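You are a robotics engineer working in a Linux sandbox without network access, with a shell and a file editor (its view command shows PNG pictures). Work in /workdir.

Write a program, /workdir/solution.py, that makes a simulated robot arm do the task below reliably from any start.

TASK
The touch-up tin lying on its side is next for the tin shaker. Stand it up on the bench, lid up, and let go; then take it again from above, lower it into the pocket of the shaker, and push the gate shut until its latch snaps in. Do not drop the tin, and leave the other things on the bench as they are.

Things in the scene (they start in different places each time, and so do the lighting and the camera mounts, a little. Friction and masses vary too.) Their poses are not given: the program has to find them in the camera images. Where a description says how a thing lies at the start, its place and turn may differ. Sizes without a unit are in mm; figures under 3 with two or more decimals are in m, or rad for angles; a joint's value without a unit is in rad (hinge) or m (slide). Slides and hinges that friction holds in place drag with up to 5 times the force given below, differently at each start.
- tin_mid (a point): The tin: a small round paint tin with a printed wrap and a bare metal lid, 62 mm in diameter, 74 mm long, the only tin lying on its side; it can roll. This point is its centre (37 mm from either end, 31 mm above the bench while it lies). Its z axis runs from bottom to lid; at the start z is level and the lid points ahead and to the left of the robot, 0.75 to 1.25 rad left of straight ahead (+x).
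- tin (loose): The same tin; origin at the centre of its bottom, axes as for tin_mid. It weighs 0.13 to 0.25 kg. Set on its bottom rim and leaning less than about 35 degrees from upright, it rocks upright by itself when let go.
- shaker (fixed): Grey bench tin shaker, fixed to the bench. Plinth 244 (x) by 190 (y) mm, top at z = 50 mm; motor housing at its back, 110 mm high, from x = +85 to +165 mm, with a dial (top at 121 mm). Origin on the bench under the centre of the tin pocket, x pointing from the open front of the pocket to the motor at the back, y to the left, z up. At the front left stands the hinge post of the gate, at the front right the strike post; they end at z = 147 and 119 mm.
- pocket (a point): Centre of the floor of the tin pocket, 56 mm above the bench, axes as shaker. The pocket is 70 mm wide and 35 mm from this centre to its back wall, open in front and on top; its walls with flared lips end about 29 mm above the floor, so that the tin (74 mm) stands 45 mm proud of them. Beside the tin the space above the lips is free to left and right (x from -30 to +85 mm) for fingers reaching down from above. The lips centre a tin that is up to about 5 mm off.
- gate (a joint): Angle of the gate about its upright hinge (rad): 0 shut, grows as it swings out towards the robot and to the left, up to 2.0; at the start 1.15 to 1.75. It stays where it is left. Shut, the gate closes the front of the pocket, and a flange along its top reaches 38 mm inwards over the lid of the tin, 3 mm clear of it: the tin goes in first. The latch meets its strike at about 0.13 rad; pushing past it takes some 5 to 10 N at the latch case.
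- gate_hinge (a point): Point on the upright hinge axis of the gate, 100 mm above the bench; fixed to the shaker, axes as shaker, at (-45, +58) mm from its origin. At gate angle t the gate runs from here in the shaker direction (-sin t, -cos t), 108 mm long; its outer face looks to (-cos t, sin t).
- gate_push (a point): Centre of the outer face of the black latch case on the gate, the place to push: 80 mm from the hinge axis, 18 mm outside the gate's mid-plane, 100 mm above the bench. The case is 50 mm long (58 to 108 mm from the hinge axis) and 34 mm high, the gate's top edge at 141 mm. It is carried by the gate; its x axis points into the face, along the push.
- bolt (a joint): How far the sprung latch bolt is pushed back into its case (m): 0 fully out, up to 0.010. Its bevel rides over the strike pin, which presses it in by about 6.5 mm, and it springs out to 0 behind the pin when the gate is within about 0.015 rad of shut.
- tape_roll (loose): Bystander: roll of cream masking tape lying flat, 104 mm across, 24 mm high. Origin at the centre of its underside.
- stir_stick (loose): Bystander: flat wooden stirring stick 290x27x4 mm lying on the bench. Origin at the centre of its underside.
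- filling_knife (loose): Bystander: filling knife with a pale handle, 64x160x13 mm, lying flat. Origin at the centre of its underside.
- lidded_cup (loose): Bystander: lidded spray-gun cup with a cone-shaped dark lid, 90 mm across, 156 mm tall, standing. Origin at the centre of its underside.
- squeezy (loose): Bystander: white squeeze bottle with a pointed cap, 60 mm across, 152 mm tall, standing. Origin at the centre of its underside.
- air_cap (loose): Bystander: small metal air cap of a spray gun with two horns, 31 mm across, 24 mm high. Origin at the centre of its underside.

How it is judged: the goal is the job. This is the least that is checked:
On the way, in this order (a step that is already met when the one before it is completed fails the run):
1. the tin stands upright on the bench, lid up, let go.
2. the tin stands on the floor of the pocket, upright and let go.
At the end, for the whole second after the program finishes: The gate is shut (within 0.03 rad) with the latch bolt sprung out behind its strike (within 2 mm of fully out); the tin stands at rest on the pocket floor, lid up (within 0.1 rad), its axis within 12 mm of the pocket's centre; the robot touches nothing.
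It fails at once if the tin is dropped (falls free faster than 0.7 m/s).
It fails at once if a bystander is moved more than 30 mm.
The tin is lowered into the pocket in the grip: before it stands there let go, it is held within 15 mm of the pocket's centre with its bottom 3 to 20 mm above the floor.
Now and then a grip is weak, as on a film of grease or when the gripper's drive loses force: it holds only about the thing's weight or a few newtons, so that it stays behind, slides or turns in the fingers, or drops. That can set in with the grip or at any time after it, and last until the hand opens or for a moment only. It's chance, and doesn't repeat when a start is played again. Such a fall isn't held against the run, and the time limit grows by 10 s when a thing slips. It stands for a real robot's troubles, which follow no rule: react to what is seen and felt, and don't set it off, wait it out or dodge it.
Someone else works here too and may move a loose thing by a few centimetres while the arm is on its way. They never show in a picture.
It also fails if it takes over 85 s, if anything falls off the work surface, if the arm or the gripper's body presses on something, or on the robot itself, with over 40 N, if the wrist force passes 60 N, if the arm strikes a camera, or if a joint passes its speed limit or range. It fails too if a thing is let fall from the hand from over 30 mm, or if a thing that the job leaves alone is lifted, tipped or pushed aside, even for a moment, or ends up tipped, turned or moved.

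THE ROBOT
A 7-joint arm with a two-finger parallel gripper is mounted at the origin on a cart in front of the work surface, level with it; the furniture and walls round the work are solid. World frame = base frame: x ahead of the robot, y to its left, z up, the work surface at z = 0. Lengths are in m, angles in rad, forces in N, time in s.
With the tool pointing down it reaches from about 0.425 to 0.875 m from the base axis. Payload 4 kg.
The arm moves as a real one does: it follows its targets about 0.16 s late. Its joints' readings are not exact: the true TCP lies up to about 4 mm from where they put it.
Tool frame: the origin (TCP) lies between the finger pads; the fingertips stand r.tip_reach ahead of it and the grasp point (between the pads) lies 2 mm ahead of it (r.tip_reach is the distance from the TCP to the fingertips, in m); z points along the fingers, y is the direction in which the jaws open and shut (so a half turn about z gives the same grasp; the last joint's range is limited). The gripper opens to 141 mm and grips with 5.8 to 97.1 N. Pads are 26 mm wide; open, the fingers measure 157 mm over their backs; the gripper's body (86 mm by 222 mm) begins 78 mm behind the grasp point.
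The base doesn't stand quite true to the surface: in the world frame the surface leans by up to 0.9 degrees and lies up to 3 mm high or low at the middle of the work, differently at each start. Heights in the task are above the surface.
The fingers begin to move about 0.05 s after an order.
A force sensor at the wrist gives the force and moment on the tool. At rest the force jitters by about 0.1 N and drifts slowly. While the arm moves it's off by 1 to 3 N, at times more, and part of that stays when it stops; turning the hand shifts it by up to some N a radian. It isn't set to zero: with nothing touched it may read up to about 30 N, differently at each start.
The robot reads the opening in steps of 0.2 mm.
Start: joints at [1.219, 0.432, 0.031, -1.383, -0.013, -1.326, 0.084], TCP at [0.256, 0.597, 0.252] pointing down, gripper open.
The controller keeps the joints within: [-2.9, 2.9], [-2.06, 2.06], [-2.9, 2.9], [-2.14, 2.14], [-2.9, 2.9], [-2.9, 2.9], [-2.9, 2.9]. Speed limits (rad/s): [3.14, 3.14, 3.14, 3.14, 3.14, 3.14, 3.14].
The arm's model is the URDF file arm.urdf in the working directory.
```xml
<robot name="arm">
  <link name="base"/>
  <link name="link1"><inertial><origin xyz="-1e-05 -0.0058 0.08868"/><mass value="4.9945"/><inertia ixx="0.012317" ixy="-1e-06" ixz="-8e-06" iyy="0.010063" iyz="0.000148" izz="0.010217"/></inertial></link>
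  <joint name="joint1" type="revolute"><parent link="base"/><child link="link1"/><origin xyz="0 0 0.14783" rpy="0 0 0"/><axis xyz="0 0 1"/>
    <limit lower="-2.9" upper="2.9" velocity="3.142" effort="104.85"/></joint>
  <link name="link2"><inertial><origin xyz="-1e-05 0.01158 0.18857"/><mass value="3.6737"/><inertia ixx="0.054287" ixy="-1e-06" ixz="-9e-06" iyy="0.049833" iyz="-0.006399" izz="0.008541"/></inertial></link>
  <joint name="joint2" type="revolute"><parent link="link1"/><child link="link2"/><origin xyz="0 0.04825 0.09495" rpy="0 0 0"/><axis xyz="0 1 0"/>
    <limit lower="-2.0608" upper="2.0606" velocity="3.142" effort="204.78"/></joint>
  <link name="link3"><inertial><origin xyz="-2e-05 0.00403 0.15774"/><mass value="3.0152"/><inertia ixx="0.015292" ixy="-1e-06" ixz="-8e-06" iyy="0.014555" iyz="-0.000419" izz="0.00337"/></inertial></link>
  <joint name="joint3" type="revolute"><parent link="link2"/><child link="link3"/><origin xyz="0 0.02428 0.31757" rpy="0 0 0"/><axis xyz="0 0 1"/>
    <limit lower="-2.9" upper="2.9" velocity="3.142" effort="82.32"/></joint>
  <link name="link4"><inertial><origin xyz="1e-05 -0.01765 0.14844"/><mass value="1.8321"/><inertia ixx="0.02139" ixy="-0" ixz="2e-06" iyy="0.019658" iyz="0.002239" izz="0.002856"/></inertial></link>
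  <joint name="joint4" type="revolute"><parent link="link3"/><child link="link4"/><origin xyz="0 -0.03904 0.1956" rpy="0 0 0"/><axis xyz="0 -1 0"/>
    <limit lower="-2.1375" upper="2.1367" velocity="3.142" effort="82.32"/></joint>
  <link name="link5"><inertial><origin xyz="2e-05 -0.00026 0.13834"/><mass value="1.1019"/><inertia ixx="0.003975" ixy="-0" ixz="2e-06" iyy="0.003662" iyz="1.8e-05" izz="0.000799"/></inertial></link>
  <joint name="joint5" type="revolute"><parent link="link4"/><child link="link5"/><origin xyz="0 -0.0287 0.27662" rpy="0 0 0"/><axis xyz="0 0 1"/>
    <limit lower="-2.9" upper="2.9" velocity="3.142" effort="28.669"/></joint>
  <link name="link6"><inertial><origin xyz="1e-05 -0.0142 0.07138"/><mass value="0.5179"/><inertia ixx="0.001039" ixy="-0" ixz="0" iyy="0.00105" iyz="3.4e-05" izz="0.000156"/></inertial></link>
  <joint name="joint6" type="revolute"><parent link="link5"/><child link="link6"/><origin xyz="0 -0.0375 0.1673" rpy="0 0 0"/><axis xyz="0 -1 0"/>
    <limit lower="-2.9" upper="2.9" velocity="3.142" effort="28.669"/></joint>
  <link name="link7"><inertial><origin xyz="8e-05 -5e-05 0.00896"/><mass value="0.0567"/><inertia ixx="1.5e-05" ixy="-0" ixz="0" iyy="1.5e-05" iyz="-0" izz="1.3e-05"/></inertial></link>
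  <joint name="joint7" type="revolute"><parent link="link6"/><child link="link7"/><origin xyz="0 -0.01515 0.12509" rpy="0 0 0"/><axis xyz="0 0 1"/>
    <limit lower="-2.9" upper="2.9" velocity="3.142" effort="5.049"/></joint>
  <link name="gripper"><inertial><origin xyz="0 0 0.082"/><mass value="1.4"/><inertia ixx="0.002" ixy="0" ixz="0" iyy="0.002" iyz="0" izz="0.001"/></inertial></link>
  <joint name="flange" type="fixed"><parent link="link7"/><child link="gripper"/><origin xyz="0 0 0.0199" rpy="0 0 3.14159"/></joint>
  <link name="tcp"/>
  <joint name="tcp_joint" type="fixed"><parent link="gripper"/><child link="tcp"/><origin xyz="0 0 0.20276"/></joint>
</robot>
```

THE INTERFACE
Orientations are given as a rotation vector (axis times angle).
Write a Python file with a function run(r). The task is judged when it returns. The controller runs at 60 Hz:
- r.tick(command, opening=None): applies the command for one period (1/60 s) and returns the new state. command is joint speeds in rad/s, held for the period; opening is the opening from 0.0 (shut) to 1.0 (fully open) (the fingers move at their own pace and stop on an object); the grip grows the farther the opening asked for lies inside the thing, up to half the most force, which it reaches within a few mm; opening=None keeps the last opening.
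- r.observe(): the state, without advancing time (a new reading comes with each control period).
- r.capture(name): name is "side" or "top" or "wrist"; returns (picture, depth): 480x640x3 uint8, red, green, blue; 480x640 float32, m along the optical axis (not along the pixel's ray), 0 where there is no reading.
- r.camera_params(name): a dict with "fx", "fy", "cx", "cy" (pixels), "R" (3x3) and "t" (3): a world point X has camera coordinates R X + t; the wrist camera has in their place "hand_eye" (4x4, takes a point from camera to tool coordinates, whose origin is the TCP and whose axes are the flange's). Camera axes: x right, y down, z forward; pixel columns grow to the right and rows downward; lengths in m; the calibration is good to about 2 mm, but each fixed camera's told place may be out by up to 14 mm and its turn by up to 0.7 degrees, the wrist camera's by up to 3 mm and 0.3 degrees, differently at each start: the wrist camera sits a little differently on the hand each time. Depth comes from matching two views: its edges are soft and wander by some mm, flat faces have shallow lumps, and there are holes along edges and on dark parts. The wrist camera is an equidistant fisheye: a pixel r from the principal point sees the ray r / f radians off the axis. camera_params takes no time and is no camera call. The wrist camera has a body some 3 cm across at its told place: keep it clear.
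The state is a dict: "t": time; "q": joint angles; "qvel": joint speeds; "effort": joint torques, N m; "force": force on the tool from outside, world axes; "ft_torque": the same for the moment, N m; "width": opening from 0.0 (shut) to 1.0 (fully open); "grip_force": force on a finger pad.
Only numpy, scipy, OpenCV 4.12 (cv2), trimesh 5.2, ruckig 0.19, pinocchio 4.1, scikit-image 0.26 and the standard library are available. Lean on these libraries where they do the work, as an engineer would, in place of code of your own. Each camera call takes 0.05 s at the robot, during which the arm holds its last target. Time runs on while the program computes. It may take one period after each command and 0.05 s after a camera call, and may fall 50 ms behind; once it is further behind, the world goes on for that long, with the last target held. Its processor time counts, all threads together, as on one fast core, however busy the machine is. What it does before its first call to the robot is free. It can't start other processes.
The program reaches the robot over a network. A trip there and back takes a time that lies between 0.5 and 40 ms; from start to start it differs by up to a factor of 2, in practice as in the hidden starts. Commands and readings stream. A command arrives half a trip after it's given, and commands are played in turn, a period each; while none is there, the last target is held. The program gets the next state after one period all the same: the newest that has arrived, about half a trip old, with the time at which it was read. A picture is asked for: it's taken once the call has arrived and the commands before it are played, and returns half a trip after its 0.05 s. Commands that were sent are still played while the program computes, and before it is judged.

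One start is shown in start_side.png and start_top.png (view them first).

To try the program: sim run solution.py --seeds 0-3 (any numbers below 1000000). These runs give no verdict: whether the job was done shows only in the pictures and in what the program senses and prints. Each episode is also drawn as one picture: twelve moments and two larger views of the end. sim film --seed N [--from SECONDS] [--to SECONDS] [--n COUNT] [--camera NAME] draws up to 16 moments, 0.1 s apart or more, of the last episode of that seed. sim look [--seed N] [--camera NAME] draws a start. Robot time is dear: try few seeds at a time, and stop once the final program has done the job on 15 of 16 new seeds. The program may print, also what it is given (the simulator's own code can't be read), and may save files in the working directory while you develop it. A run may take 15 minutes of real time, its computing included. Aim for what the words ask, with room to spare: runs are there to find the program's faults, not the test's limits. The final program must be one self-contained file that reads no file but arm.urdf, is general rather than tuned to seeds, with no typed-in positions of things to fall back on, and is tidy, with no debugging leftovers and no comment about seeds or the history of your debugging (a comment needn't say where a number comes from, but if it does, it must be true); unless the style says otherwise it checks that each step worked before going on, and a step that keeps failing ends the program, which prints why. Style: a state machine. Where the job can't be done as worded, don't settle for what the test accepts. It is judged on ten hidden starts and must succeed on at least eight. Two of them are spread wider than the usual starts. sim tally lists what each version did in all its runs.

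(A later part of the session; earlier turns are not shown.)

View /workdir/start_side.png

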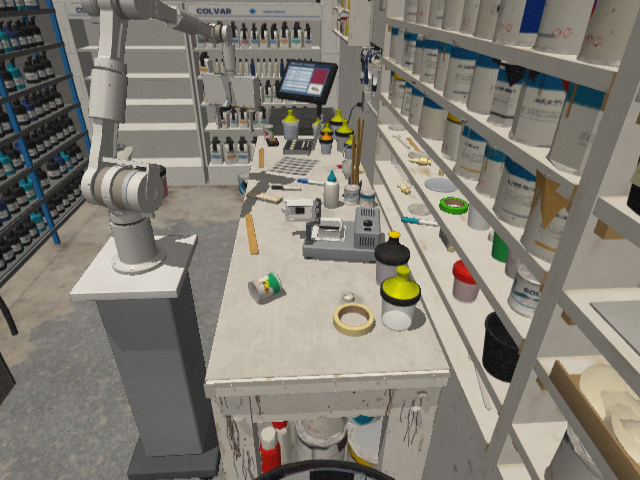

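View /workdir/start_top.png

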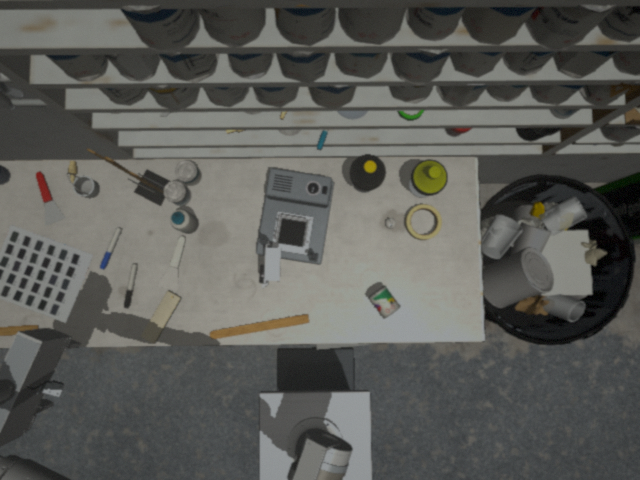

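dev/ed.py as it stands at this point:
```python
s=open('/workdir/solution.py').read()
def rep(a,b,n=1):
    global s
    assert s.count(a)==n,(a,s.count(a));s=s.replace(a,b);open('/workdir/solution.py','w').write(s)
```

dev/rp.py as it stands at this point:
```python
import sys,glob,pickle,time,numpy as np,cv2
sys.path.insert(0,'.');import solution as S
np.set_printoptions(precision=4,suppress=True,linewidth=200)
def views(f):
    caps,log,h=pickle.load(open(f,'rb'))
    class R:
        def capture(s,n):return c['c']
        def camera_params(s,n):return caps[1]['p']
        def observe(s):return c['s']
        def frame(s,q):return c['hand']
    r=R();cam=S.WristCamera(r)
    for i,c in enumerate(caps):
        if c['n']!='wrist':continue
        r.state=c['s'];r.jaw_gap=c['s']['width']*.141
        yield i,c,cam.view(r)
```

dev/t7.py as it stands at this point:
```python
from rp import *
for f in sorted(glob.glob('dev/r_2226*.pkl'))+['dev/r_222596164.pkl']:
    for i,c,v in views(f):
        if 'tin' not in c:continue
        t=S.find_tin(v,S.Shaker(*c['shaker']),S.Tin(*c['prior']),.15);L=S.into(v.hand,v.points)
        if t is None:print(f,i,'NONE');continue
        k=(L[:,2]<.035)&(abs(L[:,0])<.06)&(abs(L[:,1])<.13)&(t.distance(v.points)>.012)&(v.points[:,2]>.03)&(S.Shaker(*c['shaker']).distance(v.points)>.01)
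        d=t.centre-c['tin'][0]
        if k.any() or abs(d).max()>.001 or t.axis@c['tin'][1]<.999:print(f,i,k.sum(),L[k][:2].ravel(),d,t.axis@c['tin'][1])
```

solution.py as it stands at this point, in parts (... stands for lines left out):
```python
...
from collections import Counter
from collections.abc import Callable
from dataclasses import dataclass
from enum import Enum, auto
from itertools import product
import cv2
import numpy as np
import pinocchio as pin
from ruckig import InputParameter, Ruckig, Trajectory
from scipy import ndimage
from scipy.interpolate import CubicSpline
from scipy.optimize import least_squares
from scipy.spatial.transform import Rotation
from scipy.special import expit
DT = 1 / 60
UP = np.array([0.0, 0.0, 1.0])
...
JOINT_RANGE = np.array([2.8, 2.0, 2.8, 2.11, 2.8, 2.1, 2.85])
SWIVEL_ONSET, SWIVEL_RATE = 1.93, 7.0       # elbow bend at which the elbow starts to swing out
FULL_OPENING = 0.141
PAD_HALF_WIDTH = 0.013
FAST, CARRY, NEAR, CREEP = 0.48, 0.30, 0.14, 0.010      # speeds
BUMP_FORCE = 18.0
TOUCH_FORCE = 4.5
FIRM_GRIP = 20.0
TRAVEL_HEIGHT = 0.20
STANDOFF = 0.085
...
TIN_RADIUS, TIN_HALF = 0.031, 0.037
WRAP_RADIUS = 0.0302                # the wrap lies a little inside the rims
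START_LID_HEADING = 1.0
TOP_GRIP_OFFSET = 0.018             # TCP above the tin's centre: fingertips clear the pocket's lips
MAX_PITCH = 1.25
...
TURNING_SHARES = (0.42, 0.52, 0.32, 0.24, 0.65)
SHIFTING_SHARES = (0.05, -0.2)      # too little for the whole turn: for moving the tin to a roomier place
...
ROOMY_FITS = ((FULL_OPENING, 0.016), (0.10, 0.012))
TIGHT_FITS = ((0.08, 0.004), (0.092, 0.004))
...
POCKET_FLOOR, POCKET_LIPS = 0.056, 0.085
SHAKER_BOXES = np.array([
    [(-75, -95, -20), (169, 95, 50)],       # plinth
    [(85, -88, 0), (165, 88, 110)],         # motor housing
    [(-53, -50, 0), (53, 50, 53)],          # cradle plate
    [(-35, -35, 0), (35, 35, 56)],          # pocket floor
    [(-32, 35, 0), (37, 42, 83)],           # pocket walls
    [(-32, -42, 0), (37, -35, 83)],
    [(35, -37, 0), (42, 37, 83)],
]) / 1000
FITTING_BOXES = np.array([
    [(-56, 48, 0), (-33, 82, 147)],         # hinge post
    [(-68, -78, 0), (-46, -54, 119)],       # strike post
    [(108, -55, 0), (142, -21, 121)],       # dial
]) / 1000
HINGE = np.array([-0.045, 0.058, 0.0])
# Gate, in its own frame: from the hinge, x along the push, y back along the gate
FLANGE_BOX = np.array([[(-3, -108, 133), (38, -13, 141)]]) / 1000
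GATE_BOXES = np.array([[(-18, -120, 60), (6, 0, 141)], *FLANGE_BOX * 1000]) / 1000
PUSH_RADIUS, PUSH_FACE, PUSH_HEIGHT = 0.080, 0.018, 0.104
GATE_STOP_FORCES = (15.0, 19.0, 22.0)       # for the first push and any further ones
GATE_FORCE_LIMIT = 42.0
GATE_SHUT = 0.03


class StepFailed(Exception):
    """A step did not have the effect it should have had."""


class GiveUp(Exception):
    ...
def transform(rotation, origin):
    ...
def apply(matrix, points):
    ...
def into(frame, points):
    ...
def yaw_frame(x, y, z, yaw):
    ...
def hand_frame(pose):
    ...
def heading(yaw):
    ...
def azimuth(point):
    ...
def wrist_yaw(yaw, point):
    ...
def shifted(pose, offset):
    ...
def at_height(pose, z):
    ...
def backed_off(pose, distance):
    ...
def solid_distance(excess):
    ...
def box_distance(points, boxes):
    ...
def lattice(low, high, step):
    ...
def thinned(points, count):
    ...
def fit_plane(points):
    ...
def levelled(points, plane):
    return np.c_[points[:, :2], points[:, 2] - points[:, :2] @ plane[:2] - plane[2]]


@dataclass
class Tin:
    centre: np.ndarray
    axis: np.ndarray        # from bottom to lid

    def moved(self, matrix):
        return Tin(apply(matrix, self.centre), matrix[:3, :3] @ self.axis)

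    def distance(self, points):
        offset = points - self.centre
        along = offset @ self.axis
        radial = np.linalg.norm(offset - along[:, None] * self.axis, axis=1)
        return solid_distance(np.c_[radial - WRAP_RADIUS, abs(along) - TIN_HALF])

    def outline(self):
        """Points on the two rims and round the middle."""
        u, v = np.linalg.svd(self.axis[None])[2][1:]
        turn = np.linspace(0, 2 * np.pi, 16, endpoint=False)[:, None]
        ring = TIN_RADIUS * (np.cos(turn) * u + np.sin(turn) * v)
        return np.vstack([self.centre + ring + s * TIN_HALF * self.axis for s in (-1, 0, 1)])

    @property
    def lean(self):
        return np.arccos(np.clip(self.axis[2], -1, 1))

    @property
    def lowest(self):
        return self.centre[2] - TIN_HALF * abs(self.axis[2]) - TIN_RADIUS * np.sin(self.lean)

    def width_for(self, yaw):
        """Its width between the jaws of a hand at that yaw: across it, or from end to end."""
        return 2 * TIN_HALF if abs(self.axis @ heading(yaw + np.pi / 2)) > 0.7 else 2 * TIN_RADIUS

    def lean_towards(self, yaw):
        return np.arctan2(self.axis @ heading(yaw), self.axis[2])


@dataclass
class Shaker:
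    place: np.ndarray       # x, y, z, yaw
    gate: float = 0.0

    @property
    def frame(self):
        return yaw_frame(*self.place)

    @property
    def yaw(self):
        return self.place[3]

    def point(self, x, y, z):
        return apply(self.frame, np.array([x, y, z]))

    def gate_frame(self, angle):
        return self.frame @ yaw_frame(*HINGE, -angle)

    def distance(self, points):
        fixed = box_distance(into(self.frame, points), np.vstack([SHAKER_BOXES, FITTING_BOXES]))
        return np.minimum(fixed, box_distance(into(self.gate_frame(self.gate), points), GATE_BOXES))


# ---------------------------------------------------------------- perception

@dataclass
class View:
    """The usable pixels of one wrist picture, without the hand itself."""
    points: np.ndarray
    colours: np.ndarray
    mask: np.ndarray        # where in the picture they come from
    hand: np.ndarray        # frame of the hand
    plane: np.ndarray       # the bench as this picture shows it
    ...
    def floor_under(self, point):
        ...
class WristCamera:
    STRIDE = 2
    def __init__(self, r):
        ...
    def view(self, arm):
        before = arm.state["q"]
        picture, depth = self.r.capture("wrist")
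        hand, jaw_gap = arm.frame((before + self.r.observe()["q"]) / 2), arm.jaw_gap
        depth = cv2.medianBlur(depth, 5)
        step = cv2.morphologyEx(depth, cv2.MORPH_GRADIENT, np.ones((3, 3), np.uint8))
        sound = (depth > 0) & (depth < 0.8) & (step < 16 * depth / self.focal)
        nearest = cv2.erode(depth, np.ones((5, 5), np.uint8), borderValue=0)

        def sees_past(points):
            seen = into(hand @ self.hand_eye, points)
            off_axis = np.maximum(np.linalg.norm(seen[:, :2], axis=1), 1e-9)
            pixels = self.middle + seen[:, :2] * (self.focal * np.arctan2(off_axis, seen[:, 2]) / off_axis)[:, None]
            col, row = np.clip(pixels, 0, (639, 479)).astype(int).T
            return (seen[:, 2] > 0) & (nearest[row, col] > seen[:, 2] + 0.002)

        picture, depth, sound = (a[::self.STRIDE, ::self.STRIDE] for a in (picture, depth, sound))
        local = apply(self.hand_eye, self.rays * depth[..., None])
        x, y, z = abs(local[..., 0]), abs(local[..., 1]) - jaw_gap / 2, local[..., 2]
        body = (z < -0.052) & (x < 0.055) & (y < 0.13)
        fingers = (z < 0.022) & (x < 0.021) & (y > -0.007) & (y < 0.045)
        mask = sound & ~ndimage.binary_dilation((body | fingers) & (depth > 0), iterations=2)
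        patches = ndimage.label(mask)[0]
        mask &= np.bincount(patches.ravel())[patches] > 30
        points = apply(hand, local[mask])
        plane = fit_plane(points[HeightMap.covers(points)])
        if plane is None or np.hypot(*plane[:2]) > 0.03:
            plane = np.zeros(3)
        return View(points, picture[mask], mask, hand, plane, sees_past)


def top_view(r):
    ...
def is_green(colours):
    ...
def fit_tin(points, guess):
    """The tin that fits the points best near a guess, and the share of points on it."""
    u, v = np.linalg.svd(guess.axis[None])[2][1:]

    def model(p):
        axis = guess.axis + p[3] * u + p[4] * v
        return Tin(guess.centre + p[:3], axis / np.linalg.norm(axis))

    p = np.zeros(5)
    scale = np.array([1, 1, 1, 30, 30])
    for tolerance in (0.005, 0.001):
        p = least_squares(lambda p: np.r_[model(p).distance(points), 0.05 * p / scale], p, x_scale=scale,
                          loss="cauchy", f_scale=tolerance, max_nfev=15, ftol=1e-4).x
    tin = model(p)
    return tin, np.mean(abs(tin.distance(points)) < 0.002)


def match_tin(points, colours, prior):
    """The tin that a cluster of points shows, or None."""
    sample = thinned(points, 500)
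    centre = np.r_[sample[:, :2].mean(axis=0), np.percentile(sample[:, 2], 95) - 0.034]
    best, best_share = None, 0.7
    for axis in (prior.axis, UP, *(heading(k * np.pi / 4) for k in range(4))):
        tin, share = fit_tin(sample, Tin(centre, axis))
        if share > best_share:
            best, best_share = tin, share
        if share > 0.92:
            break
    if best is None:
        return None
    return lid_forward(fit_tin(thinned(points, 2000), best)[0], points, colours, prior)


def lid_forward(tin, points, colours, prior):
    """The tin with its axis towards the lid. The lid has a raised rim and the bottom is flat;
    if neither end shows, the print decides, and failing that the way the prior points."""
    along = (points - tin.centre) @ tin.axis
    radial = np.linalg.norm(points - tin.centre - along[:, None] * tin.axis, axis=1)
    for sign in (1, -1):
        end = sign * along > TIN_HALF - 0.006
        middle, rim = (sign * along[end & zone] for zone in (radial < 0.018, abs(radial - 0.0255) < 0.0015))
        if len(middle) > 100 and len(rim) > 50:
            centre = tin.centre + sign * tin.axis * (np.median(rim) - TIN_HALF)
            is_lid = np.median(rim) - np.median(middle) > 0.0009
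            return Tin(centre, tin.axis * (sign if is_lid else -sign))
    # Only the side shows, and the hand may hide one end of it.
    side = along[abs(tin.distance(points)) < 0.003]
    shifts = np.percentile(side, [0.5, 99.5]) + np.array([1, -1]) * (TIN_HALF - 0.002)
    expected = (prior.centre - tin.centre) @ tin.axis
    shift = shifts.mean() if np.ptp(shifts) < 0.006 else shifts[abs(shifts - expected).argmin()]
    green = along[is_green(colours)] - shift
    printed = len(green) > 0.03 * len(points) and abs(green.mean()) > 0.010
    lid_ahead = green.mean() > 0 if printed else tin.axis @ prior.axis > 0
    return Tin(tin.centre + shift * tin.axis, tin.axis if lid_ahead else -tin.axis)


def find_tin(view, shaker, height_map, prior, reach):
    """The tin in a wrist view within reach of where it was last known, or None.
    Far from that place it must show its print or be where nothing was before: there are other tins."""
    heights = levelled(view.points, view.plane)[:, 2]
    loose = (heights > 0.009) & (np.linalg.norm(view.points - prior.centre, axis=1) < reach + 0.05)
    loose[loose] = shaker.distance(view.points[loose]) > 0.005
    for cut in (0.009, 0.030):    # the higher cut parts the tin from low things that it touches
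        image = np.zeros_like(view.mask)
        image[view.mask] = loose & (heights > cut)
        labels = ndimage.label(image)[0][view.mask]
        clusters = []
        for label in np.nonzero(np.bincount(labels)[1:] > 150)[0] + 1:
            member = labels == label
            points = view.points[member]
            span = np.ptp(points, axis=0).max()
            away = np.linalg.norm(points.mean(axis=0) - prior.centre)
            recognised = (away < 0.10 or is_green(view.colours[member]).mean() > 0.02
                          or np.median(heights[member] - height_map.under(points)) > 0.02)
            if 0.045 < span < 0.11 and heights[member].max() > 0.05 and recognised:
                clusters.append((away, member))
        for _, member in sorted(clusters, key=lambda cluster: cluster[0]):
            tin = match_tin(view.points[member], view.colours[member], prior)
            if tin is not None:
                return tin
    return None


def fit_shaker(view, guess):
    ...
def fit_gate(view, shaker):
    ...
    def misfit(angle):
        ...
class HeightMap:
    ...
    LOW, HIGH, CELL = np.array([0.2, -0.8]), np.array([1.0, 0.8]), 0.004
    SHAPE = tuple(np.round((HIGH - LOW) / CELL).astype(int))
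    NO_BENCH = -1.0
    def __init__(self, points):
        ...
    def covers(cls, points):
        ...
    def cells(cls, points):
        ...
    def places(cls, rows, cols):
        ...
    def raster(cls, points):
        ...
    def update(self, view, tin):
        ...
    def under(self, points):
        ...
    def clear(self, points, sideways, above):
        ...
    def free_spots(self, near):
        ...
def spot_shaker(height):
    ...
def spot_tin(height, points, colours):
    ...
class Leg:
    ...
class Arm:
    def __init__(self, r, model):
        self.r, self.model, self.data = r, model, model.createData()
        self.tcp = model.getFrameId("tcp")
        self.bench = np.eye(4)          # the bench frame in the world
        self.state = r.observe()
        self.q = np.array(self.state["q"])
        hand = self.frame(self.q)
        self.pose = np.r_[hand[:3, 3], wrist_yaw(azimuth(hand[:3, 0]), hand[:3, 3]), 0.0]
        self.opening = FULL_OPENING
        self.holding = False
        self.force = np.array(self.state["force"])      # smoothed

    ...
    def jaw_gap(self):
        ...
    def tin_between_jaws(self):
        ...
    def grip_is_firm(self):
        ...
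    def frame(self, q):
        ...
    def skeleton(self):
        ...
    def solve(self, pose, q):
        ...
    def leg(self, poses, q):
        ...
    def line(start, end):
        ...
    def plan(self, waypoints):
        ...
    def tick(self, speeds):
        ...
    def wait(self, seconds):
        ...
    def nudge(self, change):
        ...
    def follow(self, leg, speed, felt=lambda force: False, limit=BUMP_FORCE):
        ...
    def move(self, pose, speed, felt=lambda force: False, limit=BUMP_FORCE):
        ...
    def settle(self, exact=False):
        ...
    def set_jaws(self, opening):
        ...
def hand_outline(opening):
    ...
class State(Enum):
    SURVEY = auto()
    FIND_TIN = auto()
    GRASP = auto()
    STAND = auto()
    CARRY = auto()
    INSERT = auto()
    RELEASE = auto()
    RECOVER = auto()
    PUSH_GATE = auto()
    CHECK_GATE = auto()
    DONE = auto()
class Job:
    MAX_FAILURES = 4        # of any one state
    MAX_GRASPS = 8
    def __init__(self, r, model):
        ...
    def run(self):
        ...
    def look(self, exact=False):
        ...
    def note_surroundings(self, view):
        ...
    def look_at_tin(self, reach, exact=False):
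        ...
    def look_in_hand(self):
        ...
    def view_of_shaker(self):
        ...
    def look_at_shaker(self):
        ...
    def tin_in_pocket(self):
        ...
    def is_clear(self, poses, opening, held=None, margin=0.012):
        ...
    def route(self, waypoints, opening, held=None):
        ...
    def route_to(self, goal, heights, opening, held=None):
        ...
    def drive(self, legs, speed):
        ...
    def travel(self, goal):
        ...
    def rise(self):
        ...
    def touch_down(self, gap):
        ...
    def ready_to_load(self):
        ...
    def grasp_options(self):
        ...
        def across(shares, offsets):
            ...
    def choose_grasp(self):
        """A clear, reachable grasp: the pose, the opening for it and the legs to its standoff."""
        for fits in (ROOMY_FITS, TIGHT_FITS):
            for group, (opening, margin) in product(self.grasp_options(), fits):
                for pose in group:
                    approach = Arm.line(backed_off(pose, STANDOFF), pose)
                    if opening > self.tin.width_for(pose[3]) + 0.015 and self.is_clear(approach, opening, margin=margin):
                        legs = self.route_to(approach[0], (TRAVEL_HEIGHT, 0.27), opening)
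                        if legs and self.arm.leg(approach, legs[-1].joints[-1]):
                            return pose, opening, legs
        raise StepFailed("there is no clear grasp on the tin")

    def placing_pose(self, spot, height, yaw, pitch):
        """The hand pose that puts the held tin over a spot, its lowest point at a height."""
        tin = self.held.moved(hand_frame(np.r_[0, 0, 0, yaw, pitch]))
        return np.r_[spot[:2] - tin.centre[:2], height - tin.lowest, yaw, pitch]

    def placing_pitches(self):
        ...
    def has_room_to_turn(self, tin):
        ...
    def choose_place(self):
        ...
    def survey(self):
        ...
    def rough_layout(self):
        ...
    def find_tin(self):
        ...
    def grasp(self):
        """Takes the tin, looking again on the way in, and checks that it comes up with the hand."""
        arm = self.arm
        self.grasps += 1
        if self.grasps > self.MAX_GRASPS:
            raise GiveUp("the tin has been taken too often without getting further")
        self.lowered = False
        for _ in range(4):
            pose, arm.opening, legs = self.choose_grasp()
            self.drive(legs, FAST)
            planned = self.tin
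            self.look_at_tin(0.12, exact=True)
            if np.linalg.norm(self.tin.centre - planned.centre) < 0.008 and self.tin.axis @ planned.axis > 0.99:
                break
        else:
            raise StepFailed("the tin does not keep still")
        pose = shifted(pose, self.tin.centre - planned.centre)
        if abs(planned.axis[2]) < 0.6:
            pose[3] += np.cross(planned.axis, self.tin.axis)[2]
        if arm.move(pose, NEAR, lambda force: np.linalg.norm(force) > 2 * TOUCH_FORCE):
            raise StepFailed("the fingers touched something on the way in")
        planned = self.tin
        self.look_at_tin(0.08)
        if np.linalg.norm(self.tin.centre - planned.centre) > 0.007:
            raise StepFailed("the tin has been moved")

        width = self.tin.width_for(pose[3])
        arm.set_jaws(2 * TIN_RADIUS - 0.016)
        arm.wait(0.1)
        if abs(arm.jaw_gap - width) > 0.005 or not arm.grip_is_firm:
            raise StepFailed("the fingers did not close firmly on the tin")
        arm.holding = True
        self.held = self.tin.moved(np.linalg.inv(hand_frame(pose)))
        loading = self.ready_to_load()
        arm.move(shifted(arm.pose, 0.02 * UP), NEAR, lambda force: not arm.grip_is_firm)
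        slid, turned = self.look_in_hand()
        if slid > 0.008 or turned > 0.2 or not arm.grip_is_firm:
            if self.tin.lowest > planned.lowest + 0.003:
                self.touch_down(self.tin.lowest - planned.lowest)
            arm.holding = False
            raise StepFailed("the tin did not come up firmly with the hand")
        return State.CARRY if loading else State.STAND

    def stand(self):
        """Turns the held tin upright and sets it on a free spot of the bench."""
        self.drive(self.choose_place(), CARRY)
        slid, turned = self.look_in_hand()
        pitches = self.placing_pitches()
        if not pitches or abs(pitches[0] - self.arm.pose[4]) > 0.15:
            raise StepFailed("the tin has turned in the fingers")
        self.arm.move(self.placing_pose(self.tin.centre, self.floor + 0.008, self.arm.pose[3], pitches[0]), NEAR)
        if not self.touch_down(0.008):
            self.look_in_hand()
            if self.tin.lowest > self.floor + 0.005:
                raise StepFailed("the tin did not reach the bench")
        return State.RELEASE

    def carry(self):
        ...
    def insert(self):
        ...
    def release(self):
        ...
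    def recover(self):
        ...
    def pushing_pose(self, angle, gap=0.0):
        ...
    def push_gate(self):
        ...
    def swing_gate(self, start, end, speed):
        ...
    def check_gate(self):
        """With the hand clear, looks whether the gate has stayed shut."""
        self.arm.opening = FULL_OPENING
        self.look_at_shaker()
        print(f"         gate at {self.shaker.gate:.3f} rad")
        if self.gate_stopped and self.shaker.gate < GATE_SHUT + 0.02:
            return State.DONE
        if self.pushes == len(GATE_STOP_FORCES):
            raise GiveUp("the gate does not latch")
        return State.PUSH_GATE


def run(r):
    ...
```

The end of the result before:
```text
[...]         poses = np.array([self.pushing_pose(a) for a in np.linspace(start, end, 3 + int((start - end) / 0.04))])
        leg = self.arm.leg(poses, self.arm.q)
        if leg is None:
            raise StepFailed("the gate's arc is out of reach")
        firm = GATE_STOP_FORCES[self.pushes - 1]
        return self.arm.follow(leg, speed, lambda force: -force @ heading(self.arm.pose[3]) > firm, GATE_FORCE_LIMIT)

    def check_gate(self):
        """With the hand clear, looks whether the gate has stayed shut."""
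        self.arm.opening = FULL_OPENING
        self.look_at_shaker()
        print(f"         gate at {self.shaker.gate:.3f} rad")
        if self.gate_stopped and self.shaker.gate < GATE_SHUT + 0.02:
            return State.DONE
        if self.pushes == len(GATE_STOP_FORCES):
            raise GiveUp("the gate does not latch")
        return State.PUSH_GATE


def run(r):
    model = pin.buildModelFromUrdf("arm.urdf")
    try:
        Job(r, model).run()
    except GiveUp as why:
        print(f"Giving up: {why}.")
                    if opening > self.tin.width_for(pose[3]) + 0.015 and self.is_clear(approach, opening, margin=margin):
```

```bash
cd /workdir; python - <<'E'
import sys;sys.path.insert(0,'dev');from ed import rep
rep('''                    if opening > self.tin.width_for(pose[3]) + 0.015 and self.is_clear(approach, opening, margin=margin):
''','''                    wide_enough = opening > self.tin.width_for(pose[3]) + 0.015
                    if wide_enough and self.is_clear(approach, opening, margin=margin):
''')
rep('''        """Turns the held tin upright and sets it on a free spot of the bench."""
        self.drive(self.choose_place(), CARRY)
        slid, turned = self.look_in_hand()
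        pitches = self.placing_pitches()
        if not pitches or abs(pitches[0] - self.arm.pose[4]) > 0.15:
            raise StepFailed("the tin has turned in the fingers")
        self.arm.move(self.placing_pose(self.tin.centre, self.floor + 0.008, self.arm.pose[3], pitches[0]), NEAR)
''','''        """Sets the held tin on a free spot of the bench, turned upright if the grip allows it."""
        self.drive(self.choose_place(), CARRY)
        self.look_in_hand()
        yaw, pitch = self.arm.pose[3:]
        pitches = [p for p in self.placing_pitches() if abs(p - pitch) < 0.15]
        if not pitches:
            raise StepFailed("the tin has turned in the fingers")
        self.arm.move(self.placing_pose(self.tin.centre, self.floor + 0.008, yaw, pitches[0]), NEAR)
''')
rep("self.shaker.gate < GATE_SHUT + 0.02","self.shaker.gate < GATE_SHUT")
rep('''FLANGE_BOX = np.array([[(-3, -108, 133), (38, -13, 141)]]) / 1000
GATE_BOXES = np.array([[(-18, -120, 60), (6, 0, 141)], *FLANGE_BOX * 1000]) / 1000
''','''GATE_BOXES = np.array([
    [(-3, -108, 133), (38, -13, 141)],      # flange
    [(-18, -120, 60), (6, 0, 141)],         # leaf with latch
]) / 1000
FLANGE_BOX = GATE_BOXES[:1]
''')
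rep('''        self.pose = np.r_[hand[:3, 3], wrist_yaw''','''        self.pose = np.r_[hand[:3, 3], wrist_yaw''')
E
sed -n 1,85p solution.py; python -m pyflakes solution.py 2>&1 | head -3; sim run solution.py --seeds 100-115 > dev/o.txt; grep -v -e ' s  [A-Z_]*$' -e printed -e drawn dev/o.txt | sed 's/(forces smoothed.*limit)//'
```

```text
"""Stand the touch-up tin up, load it into the shaker and latch the gate.

The top camera gives a rough layout; everything that is touched is then measured
with the wrist camera by fitting shape models to its depth. The job is run by the
state machine in class Job.

Places are given in the bench frame (the world frame, levelled to the bench).
A hand pose is (x, y, z, yaw, pitch): the jaws always close along a level line,
pitch 0 points straight down, and positive pitch leans the hand to its camera side.
"""
from collections import Counter
from collections.abc import Callable
from dataclasses import dataclass
from enum import Enum, auto
from itertools import product

import cv2
import numpy as np
import pinocchio as pin
from ruckig import InputParameter, Ruckig, Trajectory
from scipy import ndimage
from scipy.interpolate import CubicSpline
from scipy.optimize import least_squares
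from scipy.spatial.transform import Rotation
from scipy.special import expit

DT = 1 / 60
UP = np.array([0.0, 0.0, 1.0])

# Arm and hand
JOINT_RANGE = np.array([2.8, 2.0, 2.8, 2.11, 2.8, 2.1, 2.85])
SWIVEL_ONSET, SWIVEL_RATE = 1.93, 7.0       # elbow bend at which the elbow starts to swing out
FULL_OPENING = 0.141
PAD_HALF_WIDTH = 0.013
FAST, CARRY, NEAR, CREEP = 0.48, 0.30, 0.14, 0.010      # speeds
BUMP_FORCE = 18.0
TOUCH_FORCE = 4.5
FIRM_GRIP = 20.0
TRAVEL_HEIGHT = 0.20
STANDOFF = 0.085

# Tin
TIN_RADIUS, TIN_HALF = 0.031, 0.037
WRAP_RADIUS = 0.0302                # the wrap lies a little inside the rims
START_LID_HEADING = 1.0
TOP_GRIP_OFFSET = 0.018             # TCP above the tin's centre: fingertips clear the pocket's lips
MAX_PITCH = 1.25
# Share of the tin's turn by which the hand leans when it takes it, the best first.
TURNING_SHARES = (0.42, 0.52, 0.32, 0.24, 0.65)
SHIFTING_SHARES = (0.05, -0.2)      # too little for the whole turn: for moving the tin to a roomier place
# (opening, clearance) with which the fingers go round the tin
ROOMY_FITS = ((FULL_OPENING, 0.016), (0.10, 0.012))
TIGHT_FITS = ((0.08, 0.004), (0.092, 0.004))

# Shaker, in its own frame; boxes are (low corner, high corner)
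POCKET_FLOOR, POCKET_LIPS = 0.056, 0.085
SHAKER_BOXES = np.array([
    [(-75, -95, -20), (169, 95, 50)],       # plinth
    [(85, -88, 0), (165, 88, 110)],         # motor housing
    [(-53, -50, 0), (53, 50, 53)],          # cradle plate
    [(-35, -35, 0), (35, 35, 56)],          # pocket floor
    [(-32, 35, 0), (37, 42, 83)],           # pocket walls
    [(-32, -42, 0), (37, -35, 83)],
    [(35, -37, 0), (42, 37, 83)],
]) / 1000
FITTING_BOXES = np.array([
    [(-56, 48, 0), (-33, 82, 147)],         # hinge post
    [(-68, -78, 0), (-46, -54, 119)],       # strike post
    [(108, -55, 0), (142, -21, 121)],       # dial
]) / 1000
HINGE = np.array([-0.045, 0.058, 0.0])
# Gate, in its own frame: from the hinge, x along the push, y back along the gate
GATE_BOXES = np.array([
    [(-3, -108, 133), (38, -13, 141)],      # flange
    [(-18, -120, 60), (6, 0, 141)],         # leaf with latch
]) / 1000
FLANGE_BOX = GATE_BOXES[:1]
PUSH_RADIUS, PUSH_FACE, PUSH_HEIGHT = 0.080, 0.018, 0.104
GATE_STOP_FORCES = (15.0, 19.0, 22.0)       # for the first push and any further ones
GATE_FORCE_LIMIT = 42.0
GATE_SHUT = 0.03


class StepFailed(Exception):
    """A step did not have the effect it should have had."""
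seed 100: ran (44.84 s, 2.44 s of it while the program computed)
  peaks : {'wrist_N': 27.05, 'joint_speed': 0.66}
             gate at -0.005 rad
     43.2 s  Done: the tin is in the shaker and the gate is latched.
seed 101: ran (45.98 s, 2.47 s of it while the program computed)
  peaks : {'wrist_N': 25.91, 'joint_speed': 0.67}
             gate at -0.012 rad
     44.2 s  Done: the tin is in the shaker and the gate is latched.
seed 102: ran (28.87 s, 1.38 s of it while the program computed)
  peaks : {'wrist_N': 3.24, 'joint_speed': 0.62}; upsets: ['tin was moved 26 mm at 5.1 s']
             GRASP failed: a pose is out of reach
             GRASP failed: a pose is out of reach
             GRASP failed: a pose is out of reach
             GRASP failed: a pose is out of reach
    Giving up: GRASP keeps failing (a pose is out of reach).
seed 103: ran (45.86 s, 2.33 s of it while the program computed)
  peaks : {'wrist_N': 26.36, 'joint_speed': 0.65}; upsets: ['tin was moved 18 mm at 5.2 s']
             gate at 0.002 rad
     44.3 s  Done: the tin is in the shaker and the gate is latched.
seed 104: ran (44.76 s, 2.22 s of it while the program computed)
  peaks : {'wrist_N': 27.6, 'joint_speed': 0.65}
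             gate at -0.006 rad
     43.1 s  Done: the tin is in the shaker and the gate is latched.
seed 105: ran (44.13 s, 2.11 s of it while the program computed)
  peaks : {'wrist_N': 26.6, 'joint_speed': 0.65}; upsets: ['tin was moved 29 mm at 5.4 s']
             gate at -0.004 rad
     42.5 s  Done: the tin is in the shaker and the gate is latched.
seed 106: ran (44.82 s, 2.39 s of it while the program computed)
  peaks : {'wrist_N': 26.42, 'joint_speed': 0.66}
             gate at -0.009 rad
     43.2 s  Done: the tin is in the shaker and the gate is latched.
seed 107: ran (46.17 s, 2.45 s of it while the program computed)
  peaks : {'wrist_N': 27.25, 'joint_speed': 0.67}
             gate at 0.001 rad
     44.6 s  Done: the tin is in the shaker and the gate is latched.
seed 108: ran (45.16 s, 2.2 s of it while the program computed)
  peaks : {'wrist_N': 25.68, 'joint_speed': 0.67}
             gate at -0.023 rad
     43.5 s  Done: the tin is in the shaker and the gate is latched.
seed 109: ran (44.62 s, 2.12 s of it while the program computed)
  peaks : {'wrist_N': 26.18, 'joint_speed': 0.65}
             gate at -0.004 rad
     43.0 s  Done: the tin is in the shaker and the gate is latched.
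seed 110: ran (43.83 s, 2.31 s of it while the program computed)
  peaks : {'wrist_N': 28.42, 'joint_speed': 0.65}
             gate at -0.014 rad
     42.2 s  Done: the tin is in the shaker and the gate is latched.
seed 111: ran (44.78 s, 2.46 s of it while the program computed)
  peaks : {'wrist_N': 26.77, 'joint_speed': 0.69}
             gate at -0.010 rad
     43.2 s  Done: the tin is in the shaker and the gate is latched.
seed 112: ran (44.31 s, 1.88 s of it while the program computed)
  peaks : {'wrist_N': 26.44, 'joint_speed': 0.65}
             gate at -0.010 rad
     42.7 s  Done: the tin is in the shaker and the gate is latched.
seed 113: ran (55.88 s, 2.32 s of it while the program computed)
  peaks : {'wrist_N': 28.41, 'joint_speed': 0.66}
             gate at -0.009 rad
     54.3 s  Done: the tin is in the shaker and the gate is latched.
seed 114: ran (44.44 s, 2.65 s of it while the program computed)
  peaks : {'wrist_N': 25.39, 'joint_speed': 0.67}
             gate at 0.002 rad
     42.9 s  Done: the tin is in the shaker and the gate is latched.
seed 115: ran (43.72 s, 2.09 s of it while the program computed)
  peaks : {'wrist_N': 25.08, 'joint_speed': 0.64}
             gate at -0.008 rad
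     42.1 s  Done: the tin is in the shaker and the gate is latched.
16 run
```

```bash
cd /workdir; python - <<'E'
import sys;sys.path.insert(0,'dev');from ed import rep
import ed
a=ed.s.index('        for _ in range(4):\n            pose, arm.opening');b=ed.s.index("        if arm.move(pose, NEAR, lambda")
rep(ed.s[a:b],"        pose = self.line_up()\n")
rep('''    def placing_pose(self, spot''','''    def line_up(self):
        """Brings the hand to the standoff of a grasp that a close look confirms; returns that grasp."""
        for _ in range(4):
            pose, self.arm.opening, legs = self.choose_grasp()
            self.drive(legs, FAST)
            planned = self.tin
            self.look_at_tin(0.12, exact=True)
            offset = self.tin.centre - planned.centre
            pose = shifted(pose, offset)
            if abs(planned.axis[2]) < 0.6:
                pose[3] += np.cross(planned.axis, self.tin.axis)[2]
            if np.linalg.norm(offset) < 0.008 and self.tin.axis @ planned.axis > 0.99 and self.arm.plan([pose]):
                return pose
        raise StepFailed("the hand can't be lined up with the tin")

    def placing_pose(self, spot''')
rep('''                        if legs and self.arm.leg(approach, legs[-1].joints[-1]):
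''','''                        # Reach to spare towards the base, for the correction after the close look
                        nearer = Arm.line(approach[0], shifted(pose, -0.008 * heading(azimuth(pose))))
                        if legs and self.arm.leg(nearer, legs[-1].joints[-1]):
''')
E
sim run dev/rec.py --seeds 102 | cut -c1-150
```

View /workdir/pics/film_44_52.png

```text
seed 102: ran (44.06 s, 2.68 s of it while the program computed)
  peaks (forces smoothed over 0.04 s; joint_speed as a share of its limit): {'wrist_N': 3.24, 'joint_speed': 0.63}; upsets: ['tin was moved 26 mm at 5
  printed:
      0.0 s  SURVEY
              shaker [ 0.6132  0.1305  0.     -0.1   ] [ 0.5973  0.1184  0.0003 -0.1052] 0.0
              shaker [ 0.5973  0.1184  0.0003 -0.1052] [ 0.5973  0.1182  0.0001 -0.1065] 0.0
      3.8 s  FIND_TIN
              [3] tin [ 0.3414 -0.203   0.0283] [0.221  0.9752 0.0071] tool [-0.0311 -0.0164  0.1733] [ 0.1206 -0.9927 -0.0099] w 141.1 g 0
      6.0 s  GRASP
              [4] tin [ 0.3404 -0.206   0.0311] [0.2156 0.9765 0.0042] tool [-0.0032  0.0006  0.0853] [ 0.6836 -0.0077 -0.7298] w 141.1 g 0
              [5] tin [ 0.3566 -0.1337  0.0375] [ 0.2147  0.9763 -0.0283] tool [ 0.0449 -0.0001 -0.0575] [ 0.7081  0.0016 -0.7061] w 141.1 g 0
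             GRASP failed: the tin has been moved
     10.5 s  RECOVER
     12.7 s  FIND_TIN
              [6] tin [ 0.3407 -0.2038  0.0286] [ 0.2177  0.976  -0.0012] tool [-0.0565  0.0606  0.1713] [ 0.1167 -0.9932  0.0009] w 141.1 g 0
     14.6 s  GRASP
              [7] tin [ 0.3406 -0.2071  0.0335] [ 0.2058  0.9784 -0.0187] tool [-0.0045  0.0019  0.0847] [ 0.5354 -0.0141 -0.8445] w 141.1 g 0
              [8] tin [ 0.3561 -0.1343  0.0381] [ 0.2162  0.9763 -0.0027] tool [ 0.0344  0.0004 -0.065 ] [ 0.5243  0.0116 -0.8515] w 141.1 g 0
             GRASP failed: the tin has been moved
     19.3 s  RECOVER
     21.5 s  FIND_TIN
              [9] tin [ 0.3407 -0.2035  0.0286] [0.2173 0.9761 0.0045] tool [-0.0554  0.0593  0.1712] [ 0.1158 -0.9933 -0.0051] w 141.1 g 0
     23.5 s  GRASP
              [10] tin [ 0.3405 -0.207   0.0337] [ 0.2091  0.9777 -0.0181] tool [-0.005   0.0018  0.0849] [ 0.5382 -0.0102 -0.8427] w 141.1 g 0
              [11] tin [ 0.3591 -0.1346  0.0335] [0.2006 0.9797 0.0023] tool [ 0.0388  0.0031 -0.0625] [ 0.5232 -0.0075 -0.8522] w 141.1 g 0
             GRASP failed: the tin has been moved
     28.2 s  RECOVER
     30.4 s  FIND_TIN
              [12] tin [ 0.3404 -0.2039  0.0286] [0.2147 0.9767 0.0011] tool [-0.0561  0.0605  0.1712] [ 0.1132 -0.9936 -0.0017] w 141.1 g 0
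     32.4 s  GRASP
              [13] tin [ 0.3593 -0.137   0.0308] [ 0.1946  0.9788 -0.0644] tool [0.0353 0.0049 0.0242] [ 0.5751 -0.021  -0.8178] w 141.1 g 0
              [14] tin [ 0.3403 -0.2063  0.0302] [0.2074 0.9783 0.0008] tool [-0.0567 -0.0068  0.132 ] [ 0.7741  0.0159 -0.6329] w 141.1 g 0
              [15] tin [ 0.348  -0.1427  0.0444] [ 0.9795 -0.1936 -0.0552] tool [ 0.0222 -0.0045  0.0224] [0.0549 0.9984 0.0156] w 141.1 g 0
              [16] tin [ 0.3389 -0.2035  0.0305] [0.2133 0.977  0.0049] tool [0.0104 0.0609 0.0949] [ 0.0114 -0.9999 -0.0129] w 141.1 g 0
             GRASP failed: the hand can't be lined up with the tin
    GIVEUP GRASP keeps failing (the hand can't be lined up with the tin)
    /workdir/dev/r_224810172.pkl
seed 102 drawn, picture: /workdir/pics/film_61_102.png
1 run
```

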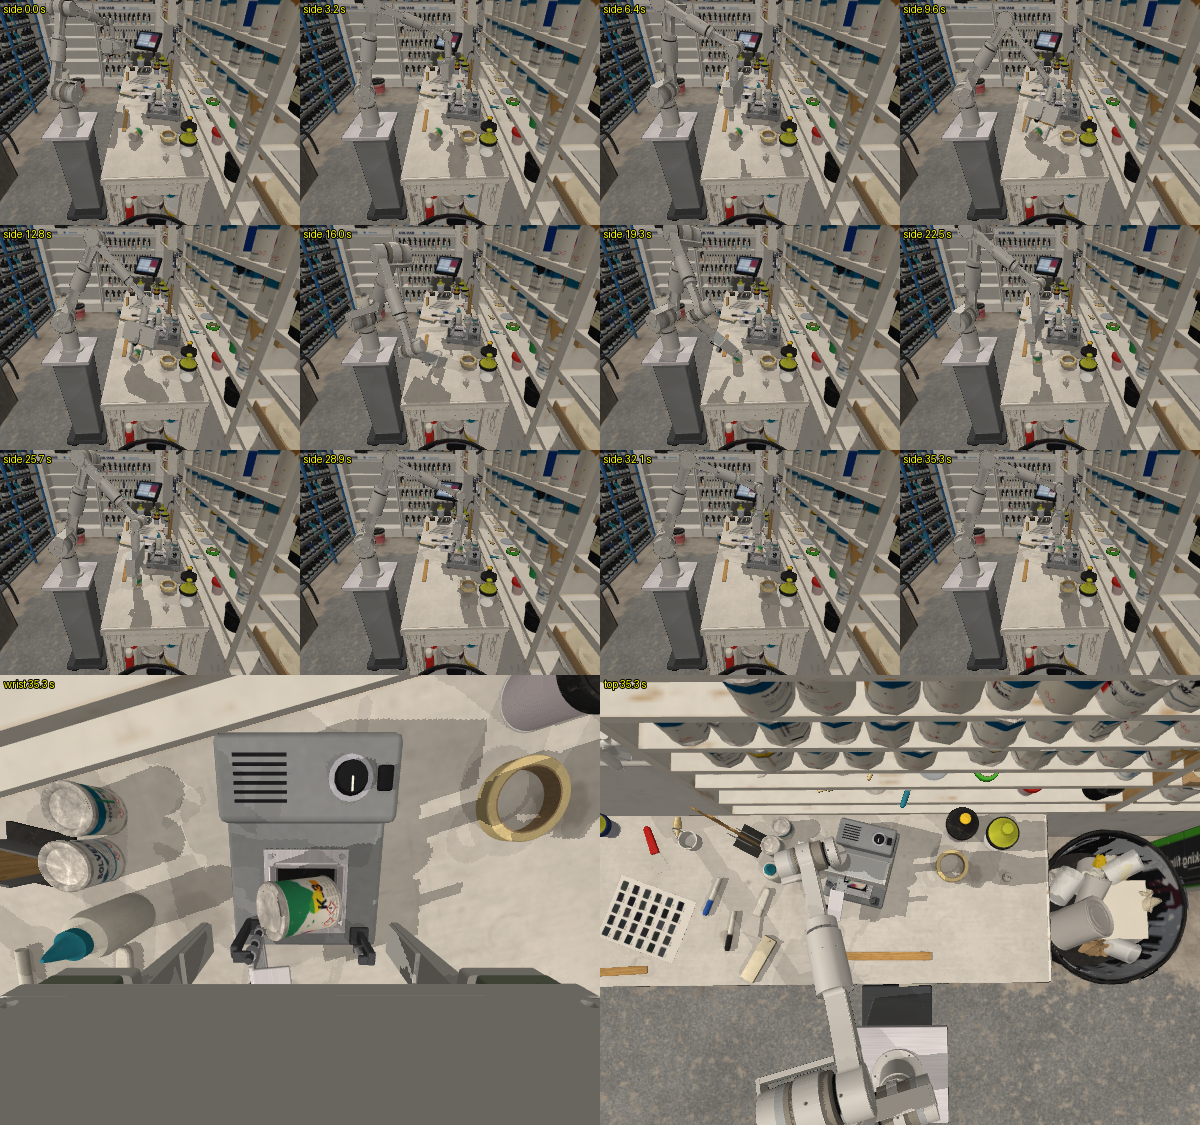

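```bash
cd /workdir; python - <<'E'
import sys;sys.path.insert(0,'dev');from ed import rep
import ed
rep('''    """The tin that fits the points best near a guess, and the share of points on it."""''','''    """The tin that fits the points best near a guess."""''')
rep('''    tin = model(p)
    return tin, np.mean(abs(tin.distance(points)) < 0.002)
''','''    return model(p)
''')
a=ed.s.index('def match_tin(');b=ed.s.index("def lid_forward(")
rep(ed.s[a:b],'''def match_tin(points, colours, eye, prior):
    """The tin that a cluster of points shows to a camera at eye, or None."""
    sample = thinned(points, 500)
    rays = (sample - eye) / np.linalg.norm(sample - eye, axis=1)[:, None]
    centre = np.mean(sample + 0.03 * rays, axis=0)
    best, best_share = None, 0.7
    for axis in (prior.axis, UP, *(heading(k * np.pi / 4) for k in range(4))):
        tin = fit_tin(sample, Tin(centre, axis))
        distance = tin.distance(sample)
        facing = tin.distance(sample - 0.002 * rays) > distance
        share = np.mean((abs(distance) < 0.002) & facing)
        if share > best_share:
            best, best_share = tin, share
        if share > 0.92:
            break
    if best is None:
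        return None
    return lid_forward(fit_tin(thinned(points, 2000), best), points, colours, prior)


''')
rep("view.colours[member], prior)","view.colours[member], view.eye, prior)")
rep("    plane: np.ndarray       # the bench","    eye: np.ndarray         # place of the camera\n    plane: np.ndarray       # the bench")
rep("mask, hand, plane, sees_past)","mask, hand, apply(hand, self.hand_eye[:3, 3]), plane, sees_past)")
E
sed -i 's/caps\[1\]\[.p.\]/caps[-1]["p"]/' dev/rp.py
cat > dev/t7.py <<'E'
from rp import *
m=S.HeightMap(np.array([[.5,0,0.]]))
for f in sorted(glob.glob('dev/r_*.pkl')):
    try:
      for i,c,v in views(f):
        if 'tin' not in c:continue
        t=S.find_tin(v,S.Shaker(*c['shaker']),m,S.Tin(*c['prior']),.3)
        if t is None:print(f,i,'NONE');continue
        d=t.centre-c['tin'][0]
        print(f,i,t.centre,t.axis,'CHANGED' if abs(d).max()>.001 or t.axis@c['tin'][1]<.999 else '')
    except Exception as e:print(f,e)
E
python dev/t7.py; sim run dev/rec.py --seeds 102 | cut -c1-150
```

```text
dev/r_224367784.pkl 3 [ 0.4489 -0.1801  0.0299] [0.5455 0.8381 0.011 ] 
dev/r_224367784.pkl 4 [ 0.4506 -0.1857  0.0341] [ 0.5477  0.8367 -0.0039] 
dev/r_224367784.pkl 5 [ 0.4503 -0.1848  0.0346] [ 0.5475  0.8366 -0.016 ] CHANGED
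dev/r_224367784.pkl 6 [ 0.4491 -0.1843  0.0535] [ 0.5483  0.8363 -0.0029] 
dev/r_224367784.pkl 7 [ 0.4626 -0.1778  0.0656] [0.0035 0.001  1.    ] 
dev/r_224367784.pkl 8 [ 0.4601 -0.1801  0.0355] [-0.0003  0.0001  1.    ] 
dev/r_224367784.pkl 9 [ 0.4599 -0.1794  0.0361] [ 0.0003 -0.0015  1.    ] 
dev/r_224367784.pkl 10 [ 0.4606 -0.1794  0.0368] [-0.0094  0.0024  1.    ] 
dev/r_224367784.pkl 11 [ 0.4603 -0.1799  0.0557] [-0.0083 -0.0031  1.    ] 
dev/r_224367784.pkl 12 [ 0.5784 -0.028   0.14  ] [-0.0016 -0.0044  1.    ] 
dev/r_224367784.pkl 13 [0.6148 0.1299 0.1032] [0.2144 0.8089 0.5474] 
dev/r_224367784.pkl 14 [0.6148 0.1285 0.102 ] [0.2142 0.8081 0.5488] 
dev/r_224367784.pkl 15 [0.6149 0.1281 0.102 ] [0.2169 0.8083 0.5473] 
dev/r_224367784.pkl 16 [0.6148 0.1279 0.1018] [0.2209 0.8085 0.5455] 
dev/r_224367784.pkl 17 [0.6148 0.128  0.1017] [0.2196 0.8081 0.5466] 
dev/r_224810172.pkl 3 [ 0.3412 -0.2027  0.0282] [0.2198 0.9755 0.0089] 
dev/r_224810172.pkl 4 [ 0.3404 -0.206   0.0311] [0.2156 0.9765 0.0042] 
dev/r_224810172.pkl 5 [ 0.3409 -0.2049  0.0327] [ 0.2141  0.9766 -0.0193] CHANGED
dev/r_224810172.pkl 6 [ 0.3409 -0.2036  0.0287] [ 0.2169  0.9762 -0.0011] 
dev/r_224810172.pkl 7 [ 0.3405 -0.2072  0.0336] [ 0.206   0.9784 -0.0188] 
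dev/r_224810172.pkl 8 [ 0.3408 -0.2057  0.0322] [0.2142 0.9768 0.0048] CHANGED
dev/r_224810172.pkl 9 [ 0.3409 -0.2032  0.0286] [0.2166 0.9763 0.0046] 
dev/r_224810172.pkl 10 [ 0.3403 -0.2071  0.0337] [ 0.2093  0.9777 -0.0182] 
dev/r_224810172.pkl 11 [ 0.3409 -0.2058  0.0326] [0.2139 0.9769 0.0026] CHANGED
dev/r_224810172.pkl 12 [ 0.3405 -0.2037  0.0287] [0.214  0.9768 0.0012] 
dev/r_224810172.pkl 13 [ 0.3408 -0.2073  0.0335] [ 0.2102  0.9775 -0.0181] CHANGED
dev/r_224810172.pkl 14 [ 0.3403 -0.2063  0.0302] [0.2074 0.9783 0.0008] 
dev/r_224810172.pkl 15 [ 0.3405 -0.2071  0.0336] [ 0.2084  0.9779 -0.017 ] CHANGED
dev/r_224810172.pkl 16 [ 0.339  -0.2034  0.0304] [0.2132 0.977  0.0049] 
seed 102: ran (44.83 s, 2.3 s of it while the program computed)
  peaks (forces smoothed over 0.04 s; joint_speed as a share of its limit): {'wrist_N': 27.83, 'joint_speed': 0.68}; upsets: ['tin was moved 26 mm at 
  printed:
      0.0 s  SURVEY
              shaker [ 0.6132  0.1305  0.     -0.1   ] [ 0.5973  0.1186  0.0003 -0.1013] 0.0
              shaker [ 0.5973  0.1186  0.0003 -0.1013] [ 0.5973  0.1188  0.0001 -0.1024] 0.0
      3.9 s  FIND_TIN
              [3] tin [ 0.3411 -0.2033  0.0284] [0.2281 0.9736 0.0083] tool [-0.0312 -0.0149  0.1732] [ 0.1341 -0.9909 -0.0107] w 141.1 g 0
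      5.9 s  GRASP
              [4] tin [ 0.3408 -0.2061  0.031 ] [0.2114 0.9774 0.0013] tool [-0.0027  0.0013  0.0851] [ 0.6861 -0.0195 -0.7273] w 141.1 g 0
              [5] tin [ 0.3408 -0.2054  0.033 ] [ 0.2156  0.9763 -0.0197] tool [-0.0023 -0.0008 -0.0011] [ 0.7024  0.0068 -0.7118] w 141.1 g 0
              [6] tin [ 0.3412 -0.2052  0.0514] [0.2135 0.9769 0.0054] tool [ 0.0004  0.0005 -0.0014] [ 0.6833  0.0013 -0.7301] w 61.6 g 49
     12.2 s  STAND
              [7] tin [ 0.4027 -0.2363  0.0621] [ 0.0026 -0.0015  1.    ] tool [-0.0002  0.0007 -0.0015] [ 0.6824  0.0015 -0.731 ] w 61.6 g 49
     17.2 s  RELEASE
     18.5 s  FIND_TIN
              [8] tin [ 0.4019 -0.241   0.0335] [-0.0008 -0.0001  1.    ] tool [0.0002 0.0076 0.167 ] [ 0.0005 -0.0026 -1.    ] w 141.1 g 0
     20.6 s  GRASP
              [9] tin [ 0.4029 -0.2403  0.0342] [-0.0023 -0.0069  1.    ] tool [ 0.0005 -0.0007  0.1025] [-0.0015  0.007  -1.    ] w 141.1 g 0
              [10] tin [ 0.4026 -0.2406  0.0347] [-0.0159  0.0002  0.9999] tool [-0.0001  0.0007  0.0175] [-0.0162  0.0012 -0.9999] w 141.1 g 0
              [11] tin [ 0.4017 -0.2396  0.054 ] [-0.0095 -0.0045  0.9999] tool [-0.0001  0.0001  0.0172] [-0.0108  0.0046 -0.9999] w 61.6 g 49
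     24.8 s  CARRY
              [12] tin [ 0.5814 -0.031   0.1399] [-0.0055 -0.0032  1.    ] tool [-0.      0.0005  0.0174] [-0.0155  0.0034 -0.9999] w 61.6 g 49
     27.7 s  INSERT
              [13] tin [0.5965 0.1195 0.1396] [ 0.0026 -0.0028  1.    ] tool [-0.0003  0.0004  0.0173] [-0.0089  0.0025 -1.    ] w 61.6 g 49
              [14] tin [0.5967 0.1189 0.0932] [-0.0098 -0.0022  0.9999] tool [0.     0.0007 0.0173] [-0.0204  0.0037 -0.9998] w 61.6 g 49
     31.0 s  RELEASE
     32.5 s  FIND_TIN
              [15] tin [0.5971 0.1179 0.0928] [-0.0047 -0.0026  1.    ] tool [-0.001   0.0006  0.1077] [-0.0043  0.0027 -1.    ] w 140.4 g 0
     33.0 s  PUSH_GATE
     42.4 s  CHECK_GATE
              shaker [ 0.5973  0.1188  0.0001 -0.1024] [ 0.5974  0.1184  0.0001 -0.1006] 1.5593905819819955
             gate at -0.005 rad
     43.2 s  Done: the tin is in the shaker and the gate is latched.
    /workdir/dev/r_224899347.pkl
seed 102 drawn, picture: /workdir/pics/film_62_102.png
1 run
```

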